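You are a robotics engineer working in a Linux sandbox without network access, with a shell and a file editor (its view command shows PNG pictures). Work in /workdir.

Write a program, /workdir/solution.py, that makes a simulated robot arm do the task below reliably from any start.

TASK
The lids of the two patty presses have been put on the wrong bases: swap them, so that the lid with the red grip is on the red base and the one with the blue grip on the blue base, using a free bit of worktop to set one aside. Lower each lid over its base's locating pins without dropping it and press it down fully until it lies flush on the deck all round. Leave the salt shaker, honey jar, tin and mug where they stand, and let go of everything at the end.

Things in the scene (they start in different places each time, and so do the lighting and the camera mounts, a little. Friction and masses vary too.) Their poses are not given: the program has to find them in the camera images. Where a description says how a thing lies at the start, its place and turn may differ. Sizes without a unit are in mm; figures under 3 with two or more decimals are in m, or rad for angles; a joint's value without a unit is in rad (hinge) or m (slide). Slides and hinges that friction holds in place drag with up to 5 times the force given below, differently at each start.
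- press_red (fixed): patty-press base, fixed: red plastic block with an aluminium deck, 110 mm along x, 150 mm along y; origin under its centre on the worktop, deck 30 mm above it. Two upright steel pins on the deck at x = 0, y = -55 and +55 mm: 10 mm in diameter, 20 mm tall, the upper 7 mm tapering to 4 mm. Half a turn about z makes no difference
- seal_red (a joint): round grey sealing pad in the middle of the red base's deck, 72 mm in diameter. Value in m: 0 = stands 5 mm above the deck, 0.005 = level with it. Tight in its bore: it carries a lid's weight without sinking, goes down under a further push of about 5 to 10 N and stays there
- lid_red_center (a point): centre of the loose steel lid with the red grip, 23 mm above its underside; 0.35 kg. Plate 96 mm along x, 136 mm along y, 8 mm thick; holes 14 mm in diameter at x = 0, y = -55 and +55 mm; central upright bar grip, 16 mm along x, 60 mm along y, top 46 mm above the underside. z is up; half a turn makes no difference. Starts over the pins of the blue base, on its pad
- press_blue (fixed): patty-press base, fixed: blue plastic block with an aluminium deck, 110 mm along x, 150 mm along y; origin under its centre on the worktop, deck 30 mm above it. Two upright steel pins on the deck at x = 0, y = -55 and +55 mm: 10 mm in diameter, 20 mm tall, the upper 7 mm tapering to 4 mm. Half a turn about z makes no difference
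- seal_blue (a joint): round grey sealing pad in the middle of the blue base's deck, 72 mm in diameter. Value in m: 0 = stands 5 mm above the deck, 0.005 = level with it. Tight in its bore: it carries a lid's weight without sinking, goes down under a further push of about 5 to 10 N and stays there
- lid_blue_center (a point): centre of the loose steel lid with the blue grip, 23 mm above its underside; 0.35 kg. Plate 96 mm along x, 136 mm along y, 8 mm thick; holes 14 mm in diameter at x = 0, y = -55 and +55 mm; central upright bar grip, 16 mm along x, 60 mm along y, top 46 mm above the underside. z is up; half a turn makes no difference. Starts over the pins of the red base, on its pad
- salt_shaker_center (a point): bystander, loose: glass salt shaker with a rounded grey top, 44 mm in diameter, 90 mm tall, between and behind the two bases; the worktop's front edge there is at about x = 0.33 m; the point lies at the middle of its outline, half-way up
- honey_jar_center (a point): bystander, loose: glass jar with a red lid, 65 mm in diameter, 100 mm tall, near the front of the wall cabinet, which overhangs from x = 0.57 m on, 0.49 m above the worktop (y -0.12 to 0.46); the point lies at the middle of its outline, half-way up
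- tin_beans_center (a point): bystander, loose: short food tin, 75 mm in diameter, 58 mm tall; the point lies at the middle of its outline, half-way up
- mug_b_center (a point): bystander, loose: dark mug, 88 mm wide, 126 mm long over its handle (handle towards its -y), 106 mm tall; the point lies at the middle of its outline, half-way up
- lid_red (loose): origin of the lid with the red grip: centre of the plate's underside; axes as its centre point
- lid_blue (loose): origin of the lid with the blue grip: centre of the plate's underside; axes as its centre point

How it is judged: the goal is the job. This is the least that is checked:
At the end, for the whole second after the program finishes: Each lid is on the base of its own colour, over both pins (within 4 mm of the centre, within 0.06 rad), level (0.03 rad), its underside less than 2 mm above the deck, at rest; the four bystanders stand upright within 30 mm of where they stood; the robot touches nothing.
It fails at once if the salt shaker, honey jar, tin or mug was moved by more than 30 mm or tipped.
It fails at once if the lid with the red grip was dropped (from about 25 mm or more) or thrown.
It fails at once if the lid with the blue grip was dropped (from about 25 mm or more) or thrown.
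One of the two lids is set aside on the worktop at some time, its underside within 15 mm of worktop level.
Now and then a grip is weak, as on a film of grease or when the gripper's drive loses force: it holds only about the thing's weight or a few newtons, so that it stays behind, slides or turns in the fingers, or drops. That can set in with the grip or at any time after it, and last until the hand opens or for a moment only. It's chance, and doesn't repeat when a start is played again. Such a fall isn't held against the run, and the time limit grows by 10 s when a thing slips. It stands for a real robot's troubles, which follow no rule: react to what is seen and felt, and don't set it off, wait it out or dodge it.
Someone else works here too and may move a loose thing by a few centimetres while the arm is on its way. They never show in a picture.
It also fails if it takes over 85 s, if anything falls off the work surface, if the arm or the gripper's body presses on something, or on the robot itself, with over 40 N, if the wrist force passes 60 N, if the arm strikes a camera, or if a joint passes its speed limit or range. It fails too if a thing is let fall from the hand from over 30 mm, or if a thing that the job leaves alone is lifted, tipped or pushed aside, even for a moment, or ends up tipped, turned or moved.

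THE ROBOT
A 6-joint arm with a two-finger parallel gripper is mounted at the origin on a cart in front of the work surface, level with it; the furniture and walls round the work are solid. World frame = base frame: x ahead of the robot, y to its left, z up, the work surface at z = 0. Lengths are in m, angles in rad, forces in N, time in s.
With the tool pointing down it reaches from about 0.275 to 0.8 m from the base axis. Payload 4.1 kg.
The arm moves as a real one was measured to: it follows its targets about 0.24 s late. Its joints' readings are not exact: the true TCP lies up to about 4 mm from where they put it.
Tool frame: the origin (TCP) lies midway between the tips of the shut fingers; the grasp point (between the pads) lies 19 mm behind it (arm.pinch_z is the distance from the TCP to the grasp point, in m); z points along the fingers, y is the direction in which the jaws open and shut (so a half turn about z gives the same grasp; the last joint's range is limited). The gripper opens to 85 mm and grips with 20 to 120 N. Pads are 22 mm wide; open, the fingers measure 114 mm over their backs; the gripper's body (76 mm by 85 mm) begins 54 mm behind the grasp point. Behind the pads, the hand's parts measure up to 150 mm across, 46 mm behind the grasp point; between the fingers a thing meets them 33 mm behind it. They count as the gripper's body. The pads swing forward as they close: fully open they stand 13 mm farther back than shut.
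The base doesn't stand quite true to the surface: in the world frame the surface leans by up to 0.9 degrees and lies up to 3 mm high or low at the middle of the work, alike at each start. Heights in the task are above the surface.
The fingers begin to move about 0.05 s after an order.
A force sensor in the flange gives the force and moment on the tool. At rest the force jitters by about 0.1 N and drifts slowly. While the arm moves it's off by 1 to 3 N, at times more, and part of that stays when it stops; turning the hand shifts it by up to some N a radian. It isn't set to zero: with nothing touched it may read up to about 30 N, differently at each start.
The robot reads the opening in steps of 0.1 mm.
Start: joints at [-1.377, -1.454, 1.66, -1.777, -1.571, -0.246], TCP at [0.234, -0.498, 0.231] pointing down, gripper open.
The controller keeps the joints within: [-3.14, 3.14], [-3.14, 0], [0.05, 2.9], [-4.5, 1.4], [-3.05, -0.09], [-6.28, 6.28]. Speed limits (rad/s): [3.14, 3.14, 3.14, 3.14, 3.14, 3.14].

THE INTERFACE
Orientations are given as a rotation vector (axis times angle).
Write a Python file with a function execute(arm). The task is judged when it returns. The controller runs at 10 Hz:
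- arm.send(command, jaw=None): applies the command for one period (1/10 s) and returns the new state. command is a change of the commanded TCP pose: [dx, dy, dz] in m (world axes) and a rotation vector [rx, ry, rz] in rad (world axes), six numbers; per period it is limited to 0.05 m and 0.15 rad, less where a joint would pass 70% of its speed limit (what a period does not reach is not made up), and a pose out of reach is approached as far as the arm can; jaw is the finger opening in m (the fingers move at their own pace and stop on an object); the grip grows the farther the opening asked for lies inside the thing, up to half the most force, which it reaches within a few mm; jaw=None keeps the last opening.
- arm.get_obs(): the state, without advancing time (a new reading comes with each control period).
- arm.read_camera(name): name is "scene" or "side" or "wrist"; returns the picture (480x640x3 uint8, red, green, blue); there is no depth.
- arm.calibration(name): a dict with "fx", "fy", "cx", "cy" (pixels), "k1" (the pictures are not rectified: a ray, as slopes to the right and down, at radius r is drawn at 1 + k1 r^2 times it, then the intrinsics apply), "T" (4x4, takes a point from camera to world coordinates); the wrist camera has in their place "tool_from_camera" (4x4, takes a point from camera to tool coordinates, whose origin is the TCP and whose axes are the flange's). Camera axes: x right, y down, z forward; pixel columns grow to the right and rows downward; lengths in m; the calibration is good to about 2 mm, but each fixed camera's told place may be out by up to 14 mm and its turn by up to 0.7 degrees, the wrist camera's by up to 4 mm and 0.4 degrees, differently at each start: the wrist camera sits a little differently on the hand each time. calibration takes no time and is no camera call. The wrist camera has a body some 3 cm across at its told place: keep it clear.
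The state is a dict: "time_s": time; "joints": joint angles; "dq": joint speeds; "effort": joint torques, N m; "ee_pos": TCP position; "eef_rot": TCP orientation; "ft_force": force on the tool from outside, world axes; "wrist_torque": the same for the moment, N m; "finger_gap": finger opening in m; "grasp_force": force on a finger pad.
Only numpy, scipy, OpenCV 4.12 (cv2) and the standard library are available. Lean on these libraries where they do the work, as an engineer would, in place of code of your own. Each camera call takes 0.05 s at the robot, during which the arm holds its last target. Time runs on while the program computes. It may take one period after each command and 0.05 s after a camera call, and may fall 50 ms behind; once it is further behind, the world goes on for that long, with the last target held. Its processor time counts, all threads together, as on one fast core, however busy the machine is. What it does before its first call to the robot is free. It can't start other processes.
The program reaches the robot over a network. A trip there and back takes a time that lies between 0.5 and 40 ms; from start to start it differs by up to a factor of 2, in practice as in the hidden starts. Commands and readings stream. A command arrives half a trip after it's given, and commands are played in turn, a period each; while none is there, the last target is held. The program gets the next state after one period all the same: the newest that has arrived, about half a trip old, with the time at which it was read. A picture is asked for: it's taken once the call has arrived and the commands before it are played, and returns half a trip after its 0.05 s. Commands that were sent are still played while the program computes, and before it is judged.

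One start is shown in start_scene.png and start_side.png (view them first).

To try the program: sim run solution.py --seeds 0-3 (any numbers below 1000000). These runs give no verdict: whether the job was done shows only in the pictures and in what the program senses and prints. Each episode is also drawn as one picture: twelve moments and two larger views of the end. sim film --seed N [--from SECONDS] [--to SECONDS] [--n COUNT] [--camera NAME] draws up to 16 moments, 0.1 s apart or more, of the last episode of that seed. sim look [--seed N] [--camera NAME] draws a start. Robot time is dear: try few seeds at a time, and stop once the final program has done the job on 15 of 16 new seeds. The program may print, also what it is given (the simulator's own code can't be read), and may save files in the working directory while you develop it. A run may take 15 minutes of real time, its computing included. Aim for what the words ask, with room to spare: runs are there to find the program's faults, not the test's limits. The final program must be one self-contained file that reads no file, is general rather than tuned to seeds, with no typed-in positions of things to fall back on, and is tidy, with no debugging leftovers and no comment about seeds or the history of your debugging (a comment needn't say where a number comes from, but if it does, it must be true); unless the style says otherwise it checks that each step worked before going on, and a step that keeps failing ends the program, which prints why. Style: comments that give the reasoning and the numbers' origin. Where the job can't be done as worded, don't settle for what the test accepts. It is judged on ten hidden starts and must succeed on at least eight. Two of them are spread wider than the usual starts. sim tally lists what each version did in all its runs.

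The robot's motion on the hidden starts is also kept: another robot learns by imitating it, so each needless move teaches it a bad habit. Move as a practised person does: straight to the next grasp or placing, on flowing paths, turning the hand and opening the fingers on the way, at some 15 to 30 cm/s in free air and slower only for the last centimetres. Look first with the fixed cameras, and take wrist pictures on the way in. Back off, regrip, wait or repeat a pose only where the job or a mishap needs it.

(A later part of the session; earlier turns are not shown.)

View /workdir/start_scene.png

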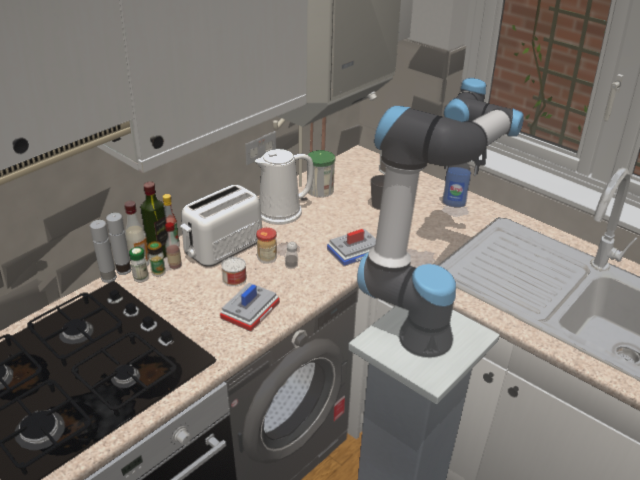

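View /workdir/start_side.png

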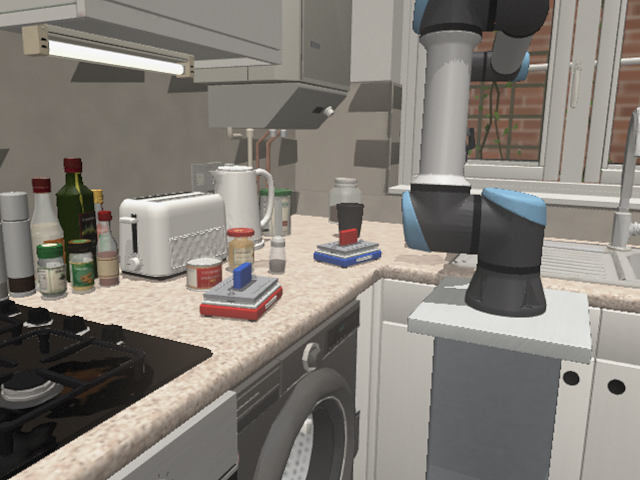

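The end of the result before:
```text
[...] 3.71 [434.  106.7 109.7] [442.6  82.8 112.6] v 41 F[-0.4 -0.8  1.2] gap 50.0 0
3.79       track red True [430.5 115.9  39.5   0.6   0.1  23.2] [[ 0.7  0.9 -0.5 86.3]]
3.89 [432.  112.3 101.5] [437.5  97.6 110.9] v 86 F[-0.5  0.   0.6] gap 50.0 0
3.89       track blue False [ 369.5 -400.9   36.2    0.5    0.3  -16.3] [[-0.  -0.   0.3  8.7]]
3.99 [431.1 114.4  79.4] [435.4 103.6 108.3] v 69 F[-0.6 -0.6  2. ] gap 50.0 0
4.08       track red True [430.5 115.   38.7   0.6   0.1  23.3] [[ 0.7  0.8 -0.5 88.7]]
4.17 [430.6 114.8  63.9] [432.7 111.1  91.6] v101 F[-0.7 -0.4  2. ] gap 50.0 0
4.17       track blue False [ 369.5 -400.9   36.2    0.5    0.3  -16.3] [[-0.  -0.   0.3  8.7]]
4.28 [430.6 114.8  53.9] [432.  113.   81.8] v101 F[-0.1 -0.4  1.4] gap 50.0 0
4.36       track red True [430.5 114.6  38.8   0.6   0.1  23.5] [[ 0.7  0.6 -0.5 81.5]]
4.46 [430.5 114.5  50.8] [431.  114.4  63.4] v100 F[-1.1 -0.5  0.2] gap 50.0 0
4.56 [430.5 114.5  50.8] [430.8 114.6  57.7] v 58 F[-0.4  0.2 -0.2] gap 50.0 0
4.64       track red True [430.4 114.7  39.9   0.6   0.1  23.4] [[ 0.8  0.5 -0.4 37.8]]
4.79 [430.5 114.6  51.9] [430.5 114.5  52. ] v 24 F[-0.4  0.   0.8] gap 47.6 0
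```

```bash
cd /workdir && awk 'length>110' solution.py; sed -n 395,450p solution.py; sed -n 615,730p solution.py; sed -n 925,1000p solution.py
```

```text

def ceiling(x, y):
    """How high the TCP may go. The wrist's top is 0.33 m above it and 0.04 m in radius. The wall
    cabinet hangs at 0.49 m; the boiler beside it, from y = -0.23 on, has the same front and hangs
    at 0.45 m (triangulated with the fixed cameras)."""
    underside = np.interp(y, (-0.18, -0.14), (0.45, 0.49))
    return underside - 0.335 + 3 * np.maximum(CABINET_FRONT - 0.047 - x, 0)


class Worktop:
    """A map of where the wrist camera has seen bare worktop."""

    def __init__(self):
        xs, ys = np.arange(0.1, 0.8, CELL), np.arange(-0.75, 0.65, CELL)
        self.cells = np.dstack([*np.meshgrid(xs, ys, indexing="ij"), np.zeros((len(xs), len(ys)))])
        # Running sums for a mean of how unlike worktop each cell looks, from 0 to 1.
        self.unlike = np.zeros(self.cells.shape[:2], np.float32)
        self.weight = np.zeros_like(self.unlike)

    def add(self, view, known):
        """Take in a picture; known lists the (pose, box, height) of things that hide the ground."""
        blocked = view.blocked.copy()
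        for T, box, _ in known:
            for part in (box, GRIP) if box is PLATE else (box,):
                fill(blocked, view.project(apply(T, corners(part))), 1)
        uv = np.float32(view.project(self.cells))
        seen, well_clear = (cv2.remap(1 - cv2.dilate(blocked, np.ones((n, n), np.uint8)), uv, None,
                                      cv2.INTER_NEAREST) > 0 for n in (9, 61))
        x = self.cells[..., 0]
        sample = well_clear & (x > FRONT_EDGE + 0.01) & (x < CABINET_FRONT)
        if sample.sum() < 250:
            return
        # Average the colour with the weight on the darker pixels, which bright light doesn't clip.
        small = cv2.resize(np.float32(view.image), None, fx=0.5, fy=0.5, interpolation=cv2.INTER_AREA)
        green = small[..., 1]
        weight = np.clip(cv2.dilate(green, np.ones((9, 9), np.uint8)) / (green + 1) - 1, 0.01, 0.1)
        mean = cv2.blur(small * weight[..., None], (7, 7)) / cv2.blur(weight, (7, 7))[..., None]
        _, g, b = cv2.split(cv2.remap(mean, uv / 2, None, cv2.INTER_LINEAR) + 4)
        # The beige worktop is equally yellow in light and shade. The hardest thing to tell from it,
        # the shaker's glass, is at least 0.013 less so; honey and the wooden floor are far more so.
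        # The arm's shadow keeps about 0.35 of the brightness, the mug far less.
        yellow = (g - b) / (g + b)
        yellow -= np.median(yellow[sample])
        # In the brightest light the green levels off at its top, and light speckles lose up to
        # 0.035 of their yellow. Wide clipped patches are something else, like the tin's top.
        high, top = np.percentile(green, (85, 97))
        clipped = np.float32(green > 0.95 * top)
        clipped -= cv2.morphologyEx(clipped, cv2.MORPH_OPEN, np.ones((25, 25), np.uint8))
        glare = cv2.remap(cv2.blur(clipped, (7, 7)), uv / 2, None, cv2.INTER_LINEAR)
        pale = -yellow - glare * np.interp(top / high, (1.03, 1.05), (0.035, 0))
        dark = g < 0.22 * np.median(g[sample])
        unlike = np.clip(np.maximum(pale / 0.008 - 0.5, yellow / 0.015 - 1) + 2 * dark, 0, 1)
        # Older sightings fade, since a thing may have been moved.
        self.unlike[seen] = 0.7 * self.unlike[seen] + unlike[seen]
        self.weight[seen] = 0.7 * self.weight[seen] + 1

    def __init__(self, arm):
        self.arm = arm
        self.states = deque([arm.get_obs()], maxlen=6)
        self.target = self.hand
        self.jaw = None
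        self.untouched = self.force  # the sensor isn't set to zero
        self.chores = deque()  # computing put off until a command is playing, when it costs no time
        self.calibration = arm.calibration("wrist")
        image = arm.read_camera("wrist")
        self.mount = true_mount(image, self.calibration, self.gap)
        self.first_view = View(image, self.calibration, self.hand @ self.mount, self.hand, self.gap)

    @property
    def hand(self):
        return pose(self.states[-1]["ee_pos"], self.states[-1]["eef_rot"])

    @property
    def force(self):
        return np.array(self.states[-1]["ft_force"])

    @property
    def gap(self):
        return self.states[-1]["finger_gap"]

    @property
    def holding(self):
        """Whether the shut fingers are held apart by the 16 mm grip."""
        return self.jaw == SHUT and self.gap > 0.01

    @property
    def grip_is_weak(self):
        """A sound grip presses with 58 to 64 N."""
        return self.states[-1]["grasp_force"] < 50

    def step(self, T=None):
        """One period towards the pose T, or holding the last one."""
        T = self.target if T is None else T.copy()
        T[2, 3] = min(T[2, 3], ceiling(*T[:2, 3]))
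        move, turn = T[:3, 3] - self.target[:3, 3], turn_between(self.target, T)
        # Stay within the controller's limits, or our record of its target would drift.
        share = 1 / max(1, norm(move) / 0.045, norm(turn) / 0.145)
        self.states.append(self.arm.send(share * np.concatenate([move, turn]), jaw=self.jaw))
        self.target = blend(self.target, T, share)
        if self.chores:
            self.chores.popleft()()

    def settle(self, within=0.001):
        """Let the lagging arm catch up with its target."""
        for _ in range(10):
            if norm(self.hand[:3, 3] - self.target[:3, 3]) < within:
                return
            self.step()

    def feel_towards(self, goal):
        """Go along the tool's axis to goal, unless something is in the way. The target leads the
        hand by only 1.4 mm, which keeps the force of a touch under 40 N."""
        self.settle(0.002)
        rest = self.force
        for _ in range(200):
            z = (inv(goal) @ self.hand)[2, 3]
            if z > -0.002 or norm(self.force - rest) > 6:
                return z > -0.002
            self.step(goal @ pose((0, 0, z + 0.0014)))
        return False

    def look(self, camera="wrist"):
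        image = self.arm.read_camera(camera)
        before, after = self.states[-1], self.arm.get_obs()
        self.states.append(after)
        if camera != "wrist":
            calibration = self.arm.calibration(camera)
            return View(image, calibration, np.array(calibration["T"]))
        # The picture is older than the state that comes with it by the call's 0.05 s and a little.
        share = 1 - 0.055 / max(after["time_s"] - before["time_s"], 0.05)
        hand = blend(pose(before["ee_pos"], before["eef_rot"]), self.hand, share)
        return View(image, self.calibration, hand @ self.mount, hand, self.gap)

    def follow(self, path, watch, check, spacing):
        """Move along the path. Every few periods, watch(view) gives the goal as it is now known, or
        None to wait for the next picture; check() is called each period. Both may raise Mishap."""
        goal = newest = path.goal
        end = path.times[-1]
        time, steps, owed, waiting = 0.0, 0, 0.0, False
        while time < end or distance(goal, newest) > 0.0003:
            steps += 1
            picture = steps % spacing(end - time) == 0 and (waiting or time + 1.5 * PERIOD < end)
            # The arm's target stands still during a picture: make that up half before, half after.
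            advance = PERIOD + owed + picture * PICTURE_TIME / 2
            owed = picture * PICTURE_TIME / 2
            shift = distance(goal, newest)
            if shift > 0.006 and self.target[2, 3] - goal[2, 3] < path.descent + 0.03:
                advance *= 0.003 / shift  # a large correction must be over before the hand is down
            time += 0 if waiting else advance
            goal = blend(goal, newest, 1 if shift < 0.002 else min(0.6, 0.015 / shift))
            self.step(path.at(time, goal))
            # Contact is in order as a path begins and ends. Between, 22 N is far more than the
            # lid's weight and the sensor's drift.
            under_way = time > 0.4 and self.hand[2, 3] - goal[2, 3] > 0.003
            if under_way and norm(self.force - self.untouched) > 22:
                self.step(self.hand)
                raise Mishap("bumped into something")
            check()
            if picture:
                seen = watch(self.look())
                waiting, steps = seen is None, 0
                newest = newest if waiting else seen


# ------------------------------------------------------------------ the job

# The hand on a lid, in the lid's frame: jaws across the grip, tips 4 mm above the plate, and the
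# camera towards the lid's -y, the side on which it is at the start.
GRASP = pose((0, 0, 0.012), (0, 0, -np.pi / 2)) @ pose(rotvec=(np.pi, 0, 0))
LEVEL_DOUBT = (0.005, 0.005, 0.005, 0.01, 0.01, 0.1)
TILTED_DOUBT = (0.008, 0.008, 0.015, 0.15, 0.15, 0.15)
HELD_DOUBT = (0.001, 0.003, 0.005, 0.08, 0.01, 0.01)  # the jaws leave a lid free to slide and swing
        def watch(view):
            nonlocal waits
            self.survey(view, but=colour)
            before = self.lids[colour]
            _, _, above = to_go = robot.target[:3, 3] - before[:3, 3]
            sightings.append(self.track(view, colour, roughly=above > 0.06))
            if norm(to_go[:2]) < 0.03 and above < 0.115 and not any(sightings[-2:]):
                # The fingers may hide it until the lagging arm has caught up. Don't go down blind.
                waits += 1
                if waits > 2:
                    raise Mishap("not seen where it was expected")
                return None
            if norm(to_go[:2]) < 0.03 and above < 0.05 and norm((self.lids[colour] - before)[:2, 3]) > 0.012:
                raise Mishap("moved just as the hand came down")
            return raised(self.lids[colour], short) @ GRASP

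        robot.jaw = OPEN
        heights, short = self.worktop.heights(self.known_things()), 0.0
        if colour in self.fallen:
            # It may lie so close to something tall that the knuckles, 60 mm up and 72 mm out,
            # could meet it. Stop short by that much, and feel the rest of the way.
            knuckles = apply(raised(self.lids[colour], 0.06), footprint(0.072, 0.02))
            short = max((self.worktop.at(heights, knuckles) - knuckles[:, 2]).max(), 0.0)
        # On the way, only the fingers need room: the hand's wider parts are higher up. While a
        # press is still to be found exactly, go high enough for a wide view.
        path = Path(robot.target, raised(self.lids[colour], short) @ GRASP, 0.012, 0.05,
                    self.worktop, heights, (0.011, 0.04), 0.0, 0.14 if self.under else 0.11)
        robot.follow(path, watch, lambda: None, lambda time_left: 2 if time_left < 1.1 else 3)
        if short and not robot.feel_towards(self.lids[colour] @ GRASP):
            self.withdraw()
            raise Failure(f"the {colour} lid lies too close to something for the hand to get at it")
        robot.settle(0.01)
        watch(robot.look())
        if not sightings[-1]:
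            raise Mishap("not seen between the fingers")

    def choose_spot(self, colour):
        """The way in has nearly always shown a free spot. If not, look along the worktop, as far
        as a lid's length beyond the other press, and come back."""
        lid, goal, ground = self.lids[colour], self.bases[colour], self.bases[OTHER[colour]]
        shares = [0.3, 0.6, 1.0, 1 + 0.14 / norm((goal - lid)[:2, 3])]
        while (spot := self.worktop.free_spot(lid, goal, self.known_things(but=colour))) is None:
            if not shares:
                raise Failure("there is no free bit of worktop to be seen")
            self.hover(blend(lid, goal, shares.pop(0)))
            self.worktop.add(self.robot.look(), self.known_things())
        x, y, yaw = spot
        self.spot = level(x, y, ground[2, 3] + SLOPE @ ((x, y) - ground[:2, 3]), yaw)
        if norm((self.robot.target - lid)[:3, 3]) > 0.05:
            self.approach(colour)

    def grip(self, colour):
        robot = self.robot
        goal = self.lids[colour] @ GRASP
        if norm((goal - robot.target)[:3, 3]) > 0.002:
            glide(robot, goal)
        robot.jaw = SHUT
        for _ in range(10):
            robot.step(goal)
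            if robot.states[-1]["grasp_force"] > 10 or robot.gap < 0.016:
                break
        view = robot.look()
        seen = fit_grip(view, self.lids[colour], colour)  # the jaws may have shifted it a little
        self.taken_from = self.lids[colour] if seen is None else seen
        self.held = inv(view.hand) @ self.taken_from
        if not (robot.holding and robot.gap < 0.019 and self.track_held(view, colour, thorough=True)):
            robot.jaw = OPEN
            raise Mishap("the fingers didn't close on the grip")
        if colour in self.under:
            # This picture, taken at rest, is the best in height and along the grip, in which
            # directions the jaws haven't moved the lid.
            _, y, z = (inv(self.lids[colour]) @ self.taken_from)[:3, 3]
            base = self.under.pop(colour)
            self.bases[base] = self.bases[base] @ pose((0, y, z))
        self.say(f"{colour} lid gripped at {self.taken_from[:3, 3].round(3)}")
```

```bash
cd /workdir && sim run solution.py --seeds 400-403
```

```text
seed 400: ran (29.32 s, 0.56 s of it while the program computed)
  peaks (forces smoothed over 0.04 s; joint_speed as a share of its limit): {'wrist_N': 22.37, 'joint_speed': 0.37}
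  printed:
      5.2 s  red lid gripped at [0.438 0.191 0.042]
      9.0 s  red lid set aside at [ 0.46  -0.15   0.003]
     12.1 s  blue lid gripped at [ 0.495 -0.381  0.036]
     17.0 s  blue lid pressed home with 21 N: 0.7 mm off centre, -0.3 mm above the deck
     20.3 s  red lid gripped at [ 0.46  -0.15   0.003]
     20.7 s  red lid: slides in the fingers as it is lifted
     22.8 s  red lid gripped at [ 0.46  -0.15   0.003]
     26.8 s  red lid pressed home with 19 N: 0.3 mm off centre, -0.4 mm above the deck
     28.0 s  done: both lids lie flush on their own bases
seed 401: ran (24.42 s, 0.48 s of it while the program computed)
  peaks (forces smoothed over 0.04 s; joint_speed as a share of its limit): {'wrist_N': 23.06, 'joint_speed': 0.27}
  printed:
      5.2 s  blue lid gripped at [0.426 0.242 0.042]
      8.5 s  blue lid set aside at [0.42  0.05  0.005]
     11.2 s  red lid gripped at [ 0.448 -0.14   0.038]
     15.5 s  red lid pressed home with 23 N: 0.7 mm off centre, 0.3 mm above the deck
     18.1 s  blue lid gripped at [0.42  0.05  0.005]
     21.8 s  blue lid pressed home with 20 N: 0.5 mm off centre, 0.2 mm above the deck
     23.1 s  done: both lids lie flush on their own bases
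seed 402: ran (31.12 s, 0.52 s of it while the program computed)
  peaks (forces smoothed over 0.04 s; joint_speed as a share of its limit): {'wrist_N': 19.2, 'joint_speed': 0.29}
  printed:
      5.8 s  red lid gripped at [0.461 0.298 0.042]
     10.3 s  red lid set aside at [ 0.47  -0.1    0.003]
     13.2 s  blue lid gripped at [ 0.509 -0.306  0.036]
     18.5 s  blue lid pressed home with 20 N: 0.5 mm off centre, 0.3 mm above the deck
     22.0 s  red lid gripped at [ 0.47  -0.1    0.003]
     22.4 s  red lid: slides in the fingers as it is lifted
     24.5 s  red lid gripped at [ 0.47  -0.1    0.003]
     28.5 s  red lid pressed home with 20 N: 0.5 mm off centre, 0.3 mm above the deck
     29.8 s  done: both lids lie flush on their own bases
seed 403: ran (28.54 s, 0.71 s of it while the program computed)
  peaks (forces smoothed over 0.04 s; joint_speed as a share of its limit): {'wrist_N': 19.06, 'joint_speed': 0.25}
  printed:
      6.0 s  red lid gripped at [0.476 0.278 0.042]
     10.0 s  red lid set aside at [ 0.46  -0.12   0.003]
     13.1 s  blue lid gripped at [ 0.47  -0.388  0.035]
     18.6 s  blue lid pressed home with 21 N: 0.5 mm off centre, 0.1 mm above the deck
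     22.0 s  red lid gripped at [ 0.46  -0.12   0.003]
     26.0 s  red lid pressed home with 19 N: 0.4 mm off centre, 0.3 mm above the deck
     27.2 s  done: both lids lie flush on their own bases
seed 400 drawn, picture: /workdir/pics/film_62_400.png
seed 401 drawn, picture: /workdir/pics/film_62_401.png
seed 402 drawn, picture: /workdir/pics/film_62_402.png
seed 403 drawn, picture: /workdir/pics/film_62_403.png
4 run
```

```bash
cd /workdir && sim run solution.py --seeds 404-407
```

View /workdir/pics/film_62_402.png

```text
seed 404: ran (27.52 s, 0.51 s of it while the program computed)
  peaks (forces smoothed over 0.04 s; joint_speed as a share of its limit): {'wrist_N': 20.67, 'joint_speed': 0.34}
  printed:
      5.4 s  blue lid gripped at [0.424 0.264 0.043]
      9.5 s  blue lid set aside at [ 0.45  -0.1    0.004]
     12.3 s  red lid gripped at [ 0.47  -0.336  0.036]
     17.5 s  red lid pressed home with 20 N: 0.6 mm off centre, 0.3 mm above the deck
     20.8 s  blue lid gripped at [ 0.45  -0.1    0.004]
     24.9 s  blue lid pressed home with 20 N: 0.5 mm off centre, 0.1 mm above the deck
     26.2 s  done: both lids lie flush on their own bases
seed 405: ran (24.77 s, 0.63 s of it while the program computed)
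  peaks (forces smoothed over 0.04 s; joint_speed as a share of its limit): {'wrist_N': 26.62, 'joint_speed': 0.36}
  printed:
      5.1 s  red lid gripped at [0.453 0.179 0.042]
      8.0 s  red lid set aside at [ 0.4   -0.05   0.005]
     11.2 s  blue lid gripped at [ 0.347 -0.28   0.038]
     15.8 s  blue lid pressed home with 22 N: 0.6 mm off centre, -0.4 mm above the deck
     18.6 s  red lid gripped at [ 0.4   -0.05   0.005]
     22.2 s  red lid pressed home with 26 N: 0.5 mm off centre, -0.2 mm above the deck
     23.4 s  done: both lids lie flush on their own bases
seed 406: ran (24.56 s, 0.93 s of it while the program computed)
  peaks (forces smoothed over 0.04 s; joint_speed as a share of its limit): {'wrist_N': 21.54, 'joint_speed': 0.37}
  printed:
      4.2 s  red lid gripped at [ 0.459 -0.106  0.038]
      6.8 s  red lid set aside at [ 0.39  -0.24   0.002]
     10.6 s  blue lid gripped at [0.485 0.192 0.041]
     14.6 s  blue lid pressed home with 21 N: 0.6 mm off centre, 0.2 mm above the deck
     17.3 s  red lid gripped at [ 0.39  -0.24   0.002]
     22.0 s  red lid pressed home with 22 N: 0.5 mm off centre, 0.4 mm above the deck
     23.2 s  done: both lids lie flush on their own bases
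seed 407: ran (25.52 s, 0.47 s of it while the program computed)
  peaks (forces smoothed over 0.04 s; joint_speed as a share of its limit): {'wrist_N': 23.04, 'joint_speed': 0.35}
  printed:
      5.0 s  blue lid gripped at [0.471 0.153 0.041]
      8.7 s  blue lid set aside at [ 0.41  -0.1    0.004]
     11.5 s  red lid gripped at [ 0.38  -0.297  0.037]
     16.4 s  red lid pressed home with 22 N: 0.7 mm off centre, 0.3 mm above the deck
     19.4 s  blue lid gripped at [ 0.41  -0.1    0.003]
     23.0 s  blue lid pressed home with 22 N: 0.5 mm off centre, 0.1 mm above the deck
     24.2 s  done: both lids lie flush on their own bases
seed 404 drawn, picture: /workdir/pics/film_66_404.png
seed 405 drawn, picture: /workdir/pics/film_66_405.png
seed 406 drawn, picture: /workdir/pics/film_66_406.png
seed 407 drawn, picture: /workdir/pics/film_66_407.png
4 run
```

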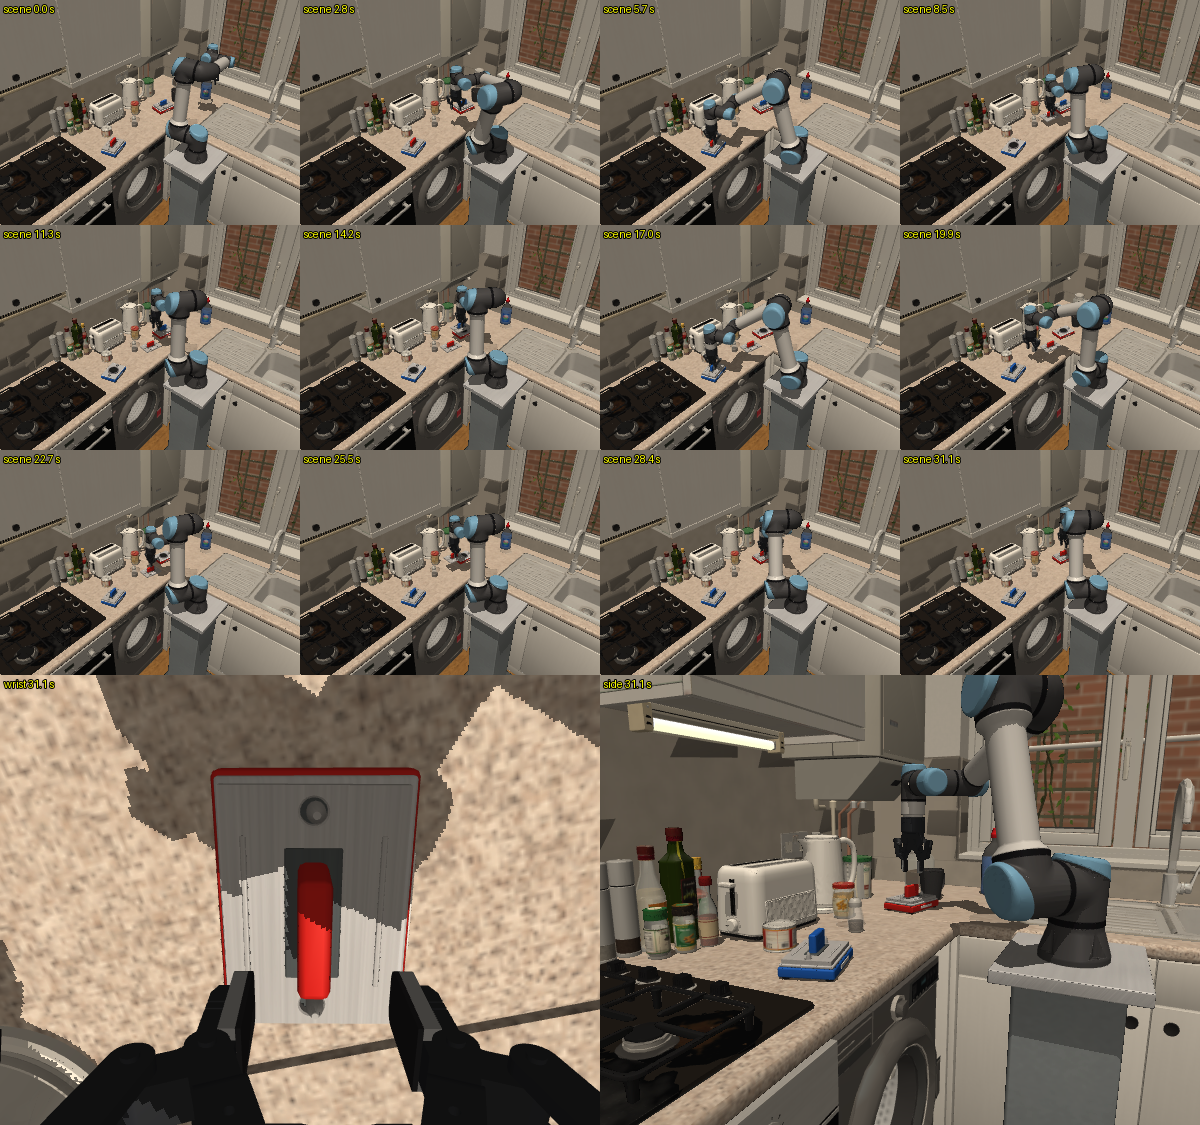

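```bash
cd /workdir && sim run solution.py --seeds 408-411
```

```text
seed 408: ran (24.52 s, 0.5 s of it while the program computed)
  peaks (forces smoothed over 0.04 s; joint_speed as a share of its limit): {'wrist_N': 22.0, 'joint_speed': 0.4}
  printed:
      4.7 s  blue lid gripped at [0.47  0.101 0.041]
      8.7 s  blue lid set aside at [ 0.47  -0.22   0.003]
     11.2 s  red lid gripped at [ 0.343 -0.287  0.037]
     15.5 s  red lid pressed home with 21 N: 0.7 mm off centre, 0.0 mm above the deck
     18.8 s  blue lid gripped at [ 0.47  -0.22   0.002]
     22.0 s  blue lid pressed home with 19 N: 0.6 mm off centre, 0.0 mm above the deck
     23.2 s  done: both lids lie flush on their own bases
seed 409: ran (27.5 s, 0.46 s of it while the program computed)
  peaks (forces smoothed over 0.04 s; joint_speed as a share of its limit): {'wrist_N': 20.84, 'joint_speed': 0.28}
  printed:
      5.4 s  blue lid gripped at [0.422 0.324 0.043]
      9.5 s  blue lid set aside at [ 0.44  -0.11   0.003]
     12.3 s  red lid gripped at [ 0.444 -0.368  0.036]
     17.7 s  red lid pressed home with 22 N: 0.5 mm off centre, 0.1 mm above the deck
     21.1 s  blue lid gripped at [ 0.44  -0.11   0.003]
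     25.0 s  blue lid pressed home with 20 N: 0.4 mm off centre, 0.1 mm above the deck
     26.2 s  done: both lids lie flush on their own bases
seed 410: ran (27.11 s, 0.6 s of it while the program computed)
  peaks (forces smoothed over 0.04 s; joint_speed as a share of its limit): {'wrist_N': 21.58, 'joint_speed': 0.36}
  printed:
      5.5 s  blue lid gripped at [0.38  0.308 0.044]
      9.0 s  blue lid set aside at [ 0.39  -0.01   0.005]
     12.3 s  red lid gripped at [ 0.362 -0.31   0.037]
     17.4 s  red lid pressed home with 21 N: 0.8 mm off centre, -0.5 mm above the deck
     20.5 s  blue lid gripped at [ 0.39  -0.01   0.005]
     24.5 s  blue lid pressed home with 20 N: 0.4 mm off centre, -1.1 mm above the deck
     25.8 s  done: both lids lie flush on their own bases
seed 411: ran (25.36 s, 0.76 s of it while the program computed)
  peaks (forces smoothed over 0.04 s; joint_speed as a share of its limit): {'wrist_N': 25.57, 'joint_speed': 0.27}
  printed:
      5.5 s  red lid gripped at [0.464 0.259 0.042]
      8.9 s  red lid set aside at [0.41  0.05  0.005]
     11.8 s  blue lid gripped at [ 0.4   -0.165  0.038]
     16.3 s  blue lid pressed home with 21 N: 0.6 mm off centre, 0.4 mm above the deck
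     19.1 s  red lid gripped at [0.41  0.05  0.006]
     22.7 s  red lid pressed home with 23 N: 0.7 mm off centre, 0.2 mm above the deck
     24.0 s  done: both lids lie flush on their own bases
seed 408 drawn, picture: /workdir/pics/film_70_408.png
seed 409 drawn, picture: /workdir/pics/film_70_409.png
seed 410 drawn, picture: /workdir/pics/film_70_410.png
seed 411 drawn, picture: /workdir/pics/film_70_411.png
4 run
```

```bash
cd /workdir && sim run solution.py --seeds 412-415; sim tally | tail -14; python3 - <<'E'
import cv2,glob,numpy as np
ims=[]
for s in range(400,416):
    f=glob.glob('pics/film_*_%d.png'%s)[-1]; im=cv2.imread(f)[675:]
    o=np.hstack([cv2.resize(im[40:420,120:500],(200,200)),im[150:350,700:1030]]).copy(); cv2.putText(o,str(s),(4,18),0,.6,(0,0,255),2); ims.append(o)
cv2.imwrite('dev/m.png',np.vstack([np.hstack(ims[i:i+4]) for i in range(0,16,4)]))
E
```

View /workdir/dev/m.png

```text
seed 412: ran (24.96 s, 0.46 s of it while the program computed)
  peaks (forces smoothed over 0.04 s; joint_speed as a share of its limit): {'wrist_N': 22.47, 'joint_speed': 0.37}
  printed:
      5.0 s  blue lid gripped at [0.475 0.125 0.041]
      8.0 s  blue lid set aside at [ 0.42  -0.04   0.005]
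     10.7 s  red lid gripped at [ 0.46  -0.23   0.038]
     15.0 s  red lid pressed home with 22 N: 0.7 mm off centre, 0.0 mm above the deck
     17.6 s  blue lid gripped at [ 0.42  -0.04   0.005]
     22.4 s  blue lid pressed home with 22 N: 1.8 mm off centre, -0.5 mm above the deck
     23.6 s  done: both lids lie flush on their own bases
seed 413: ran (25.95 s, 0.48 s of it while the program computed)
  peaks (forces smoothed over 0.04 s; joint_speed as a share of its limit): {'wrist_N': 21.0, 'joint_speed': 0.4}
  printed:
      5.3 s  blue lid gripped at [0.408 0.268 0.042]
      8.8 s  blue lid set aside at [0.42  0.06  0.005]
     11.9 s  red lid gripped at [ 0.42  -0.234  0.037]
     16.7 s  red lid pressed home with 22 N: 0.7 mm off centre, 1.0 mm above the deck
     19.4 s  blue lid gripped at [0.42  0.06  0.005]
     23.4 s  blue lid pressed home with 20 N: 0.8 mm off centre, 0.5 mm above the deck
     24.6 s  done: both lids lie flush on their own bases
seed 414: ran (25.81 s, 0.61 s of it while the program computed)
  peaks (forces smoothed over 0.04 s; joint_speed as a share of its limit): {'wrist_N': 25.15, 'joint_speed': 0.29}
  printed:
      3.9 s  red lid gripped at [ 0.445 -0.184  0.039]
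      6.9 s  red lid set aside at [ 0.33  -0.43   0.002]
     11.2 s  blue lid gripped at [0.415 0.132 0.041]
     15.3 s  blue lid pressed home with 23 N: 0.4 mm off centre, -0.7 mm above the deck
     18.3 s  red lid gripped at [ 0.33  -0.43   0.003]
     23.2 s  red lid pressed home with 23 N: 0.7 mm off centre, 0.4 mm above the deck
     24.5 s  done: both lids lie flush on their own bases
seed 415: ran (27.31 s, 0.42 s of it while the program computed)
  peaks (forces smoothed over 0.04 s; joint_speed as a share of its limit): {'wrist_N': 21.91, 'joint_speed': 0.35}
  printed:
      5.4 s  blue lid gripped at [0.393 0.285 0.042]
      8.7 s  blue lid set aside at [0.42  0.11  0.005]
     12.2 s  red lid gripped at [ 0.479 -0.277  0.036]
     17.3 s  red lid pressed home with 21 N: 0.8 mm off centre, 0.3 mm above the deck
     19.9 s  blue lid gripped at [0.42  0.11  0.005]
     24.7 s  blue lid pressed home with 20 N: 0.6 mm off centre, 0.0 mm above the deck
     26.0 s  done: both lids lie flush on their own bases
seed 412 drawn, picture: /workdir/pics/film_74_412.png
seed 413 drawn, picture: /workdir/pics/film_74_413.png
seed 414 drawn, picture: /workdir/pics/film_74_414.png
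seed 415 drawn, picture: /workdir/pics/film_74_415.png
4 run
versions 1-11: 38 runs
version 12, dev/run.py: 1 runs, on seeds 100; peak wrist force 62 N, highest fall 1 mm, largest shift of a thing to be left alone 36 mm
version 13, dev/run.py: 1 runs, on seeds 11; peak wrist force 28 N, highest fall 2 mm, largest shift of a thing to be left alone 7 mm
version 14, dev/run.py: 1 runs, on seeds 100; peak wrist force 9 N, highest fall 2 mm, largest shift of a thing to be left alone 36 mm
version 15, dev/run.py: 2 runs, on seeds 101-102; peak wrist force 23 N, highest fall 0 mm, largest shift of a thing to be left alone 0 mm
version 16, solution.py: 4 runs, on seeds 200-203; peak wrist force 22 N, highest fall 0 mm, largest shift of a thing to be left alone 0 mm
version 17, dev/run.py: 1 runs, on seeds 202; peak wrist force 22 N, highest fall 0 mm, largest shift of a thing to be left alone 0 mm
version 18, solution.py: 4 runs, on seeds 300-303; peak wrist force 23 N, highest fall 7 mm, largest shift of a thing to be left alone 0 mm
version 19, dev/run.py: 2 runs, on seeds 302-303; peak wrist force 4 N, highest fall 0 mm, largest shift of a thing to be left alone 0 mm
version 20, dev/run.py: 1 runs, on seeds 302; peak wrist force 21 N, highest fall 0 mm, largest shift of a thing to be left alone 0 mm
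version 21, dev/run.py: 1 runs, on seeds 303; peak wrist force 26 N, highest fall 0 mm, largest shift of a thing to be left alone 0 mm
version 22, dev/run.py: 2 runs, on seeds 303-304; peak wrist force 26 N, highest fall 0 mm, largest shift of a thing to be left alone 0 mm
version 23, solution.py as it stands: 16 runs, on seeds 400-415; peak wrist force 27 N, highest fall 0 mm, largest shift of a thing to be left alone 0 mm
```

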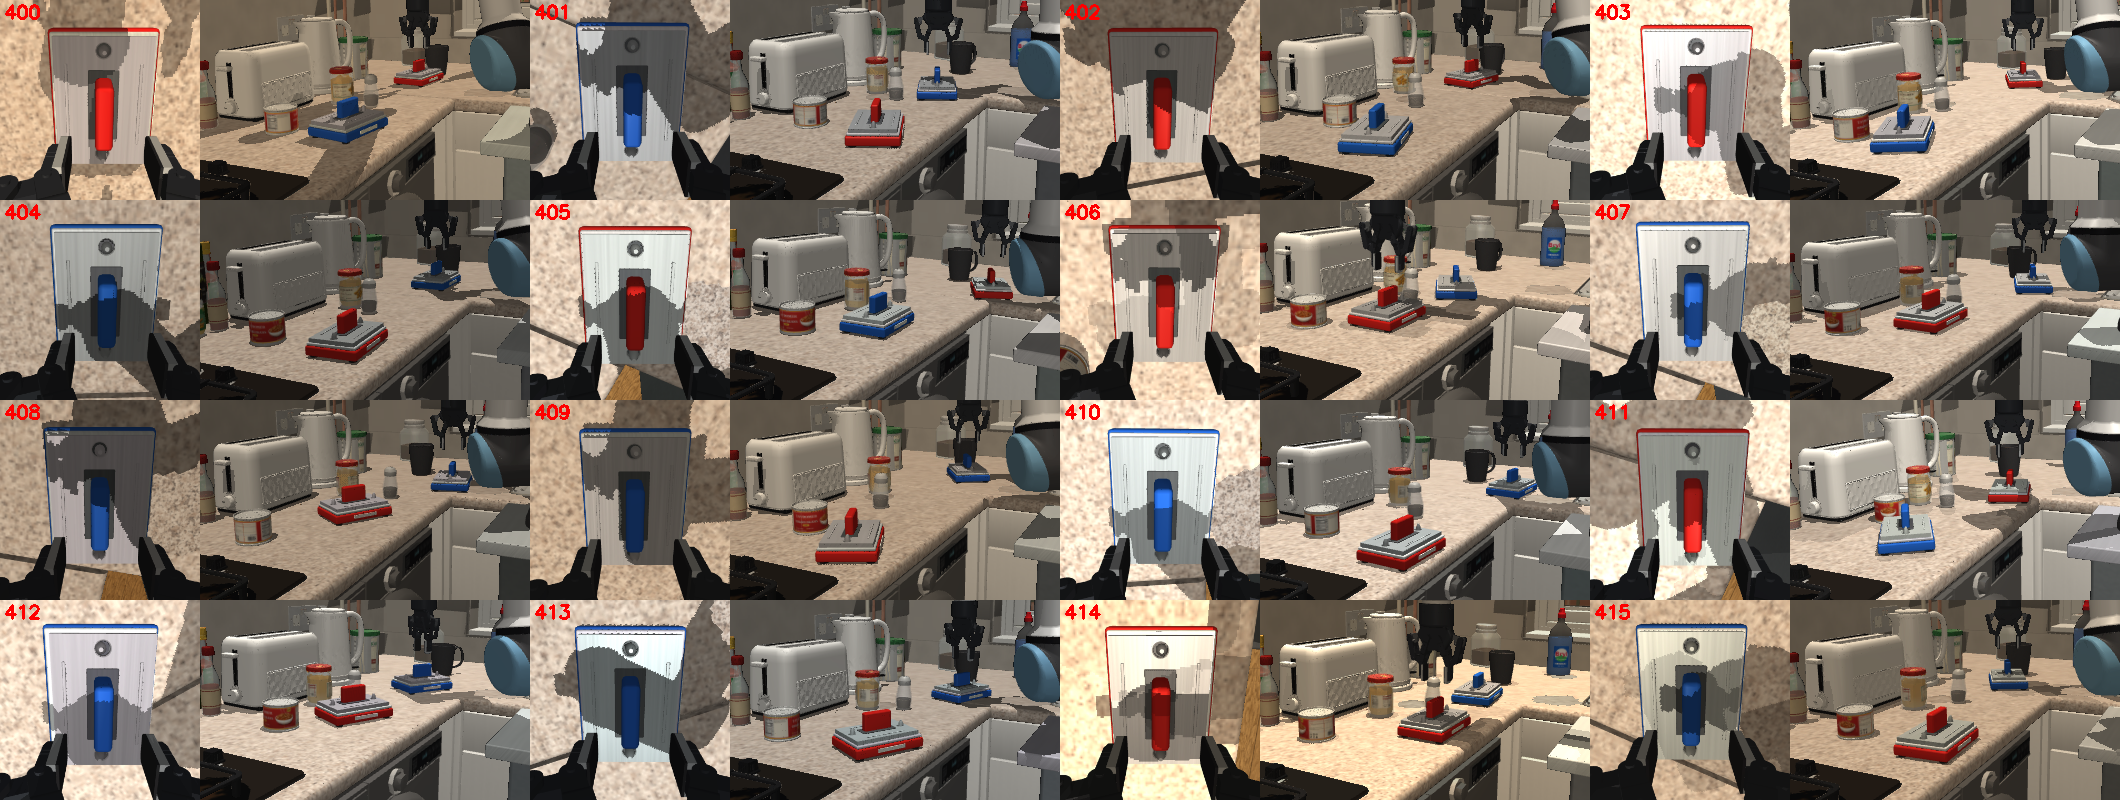

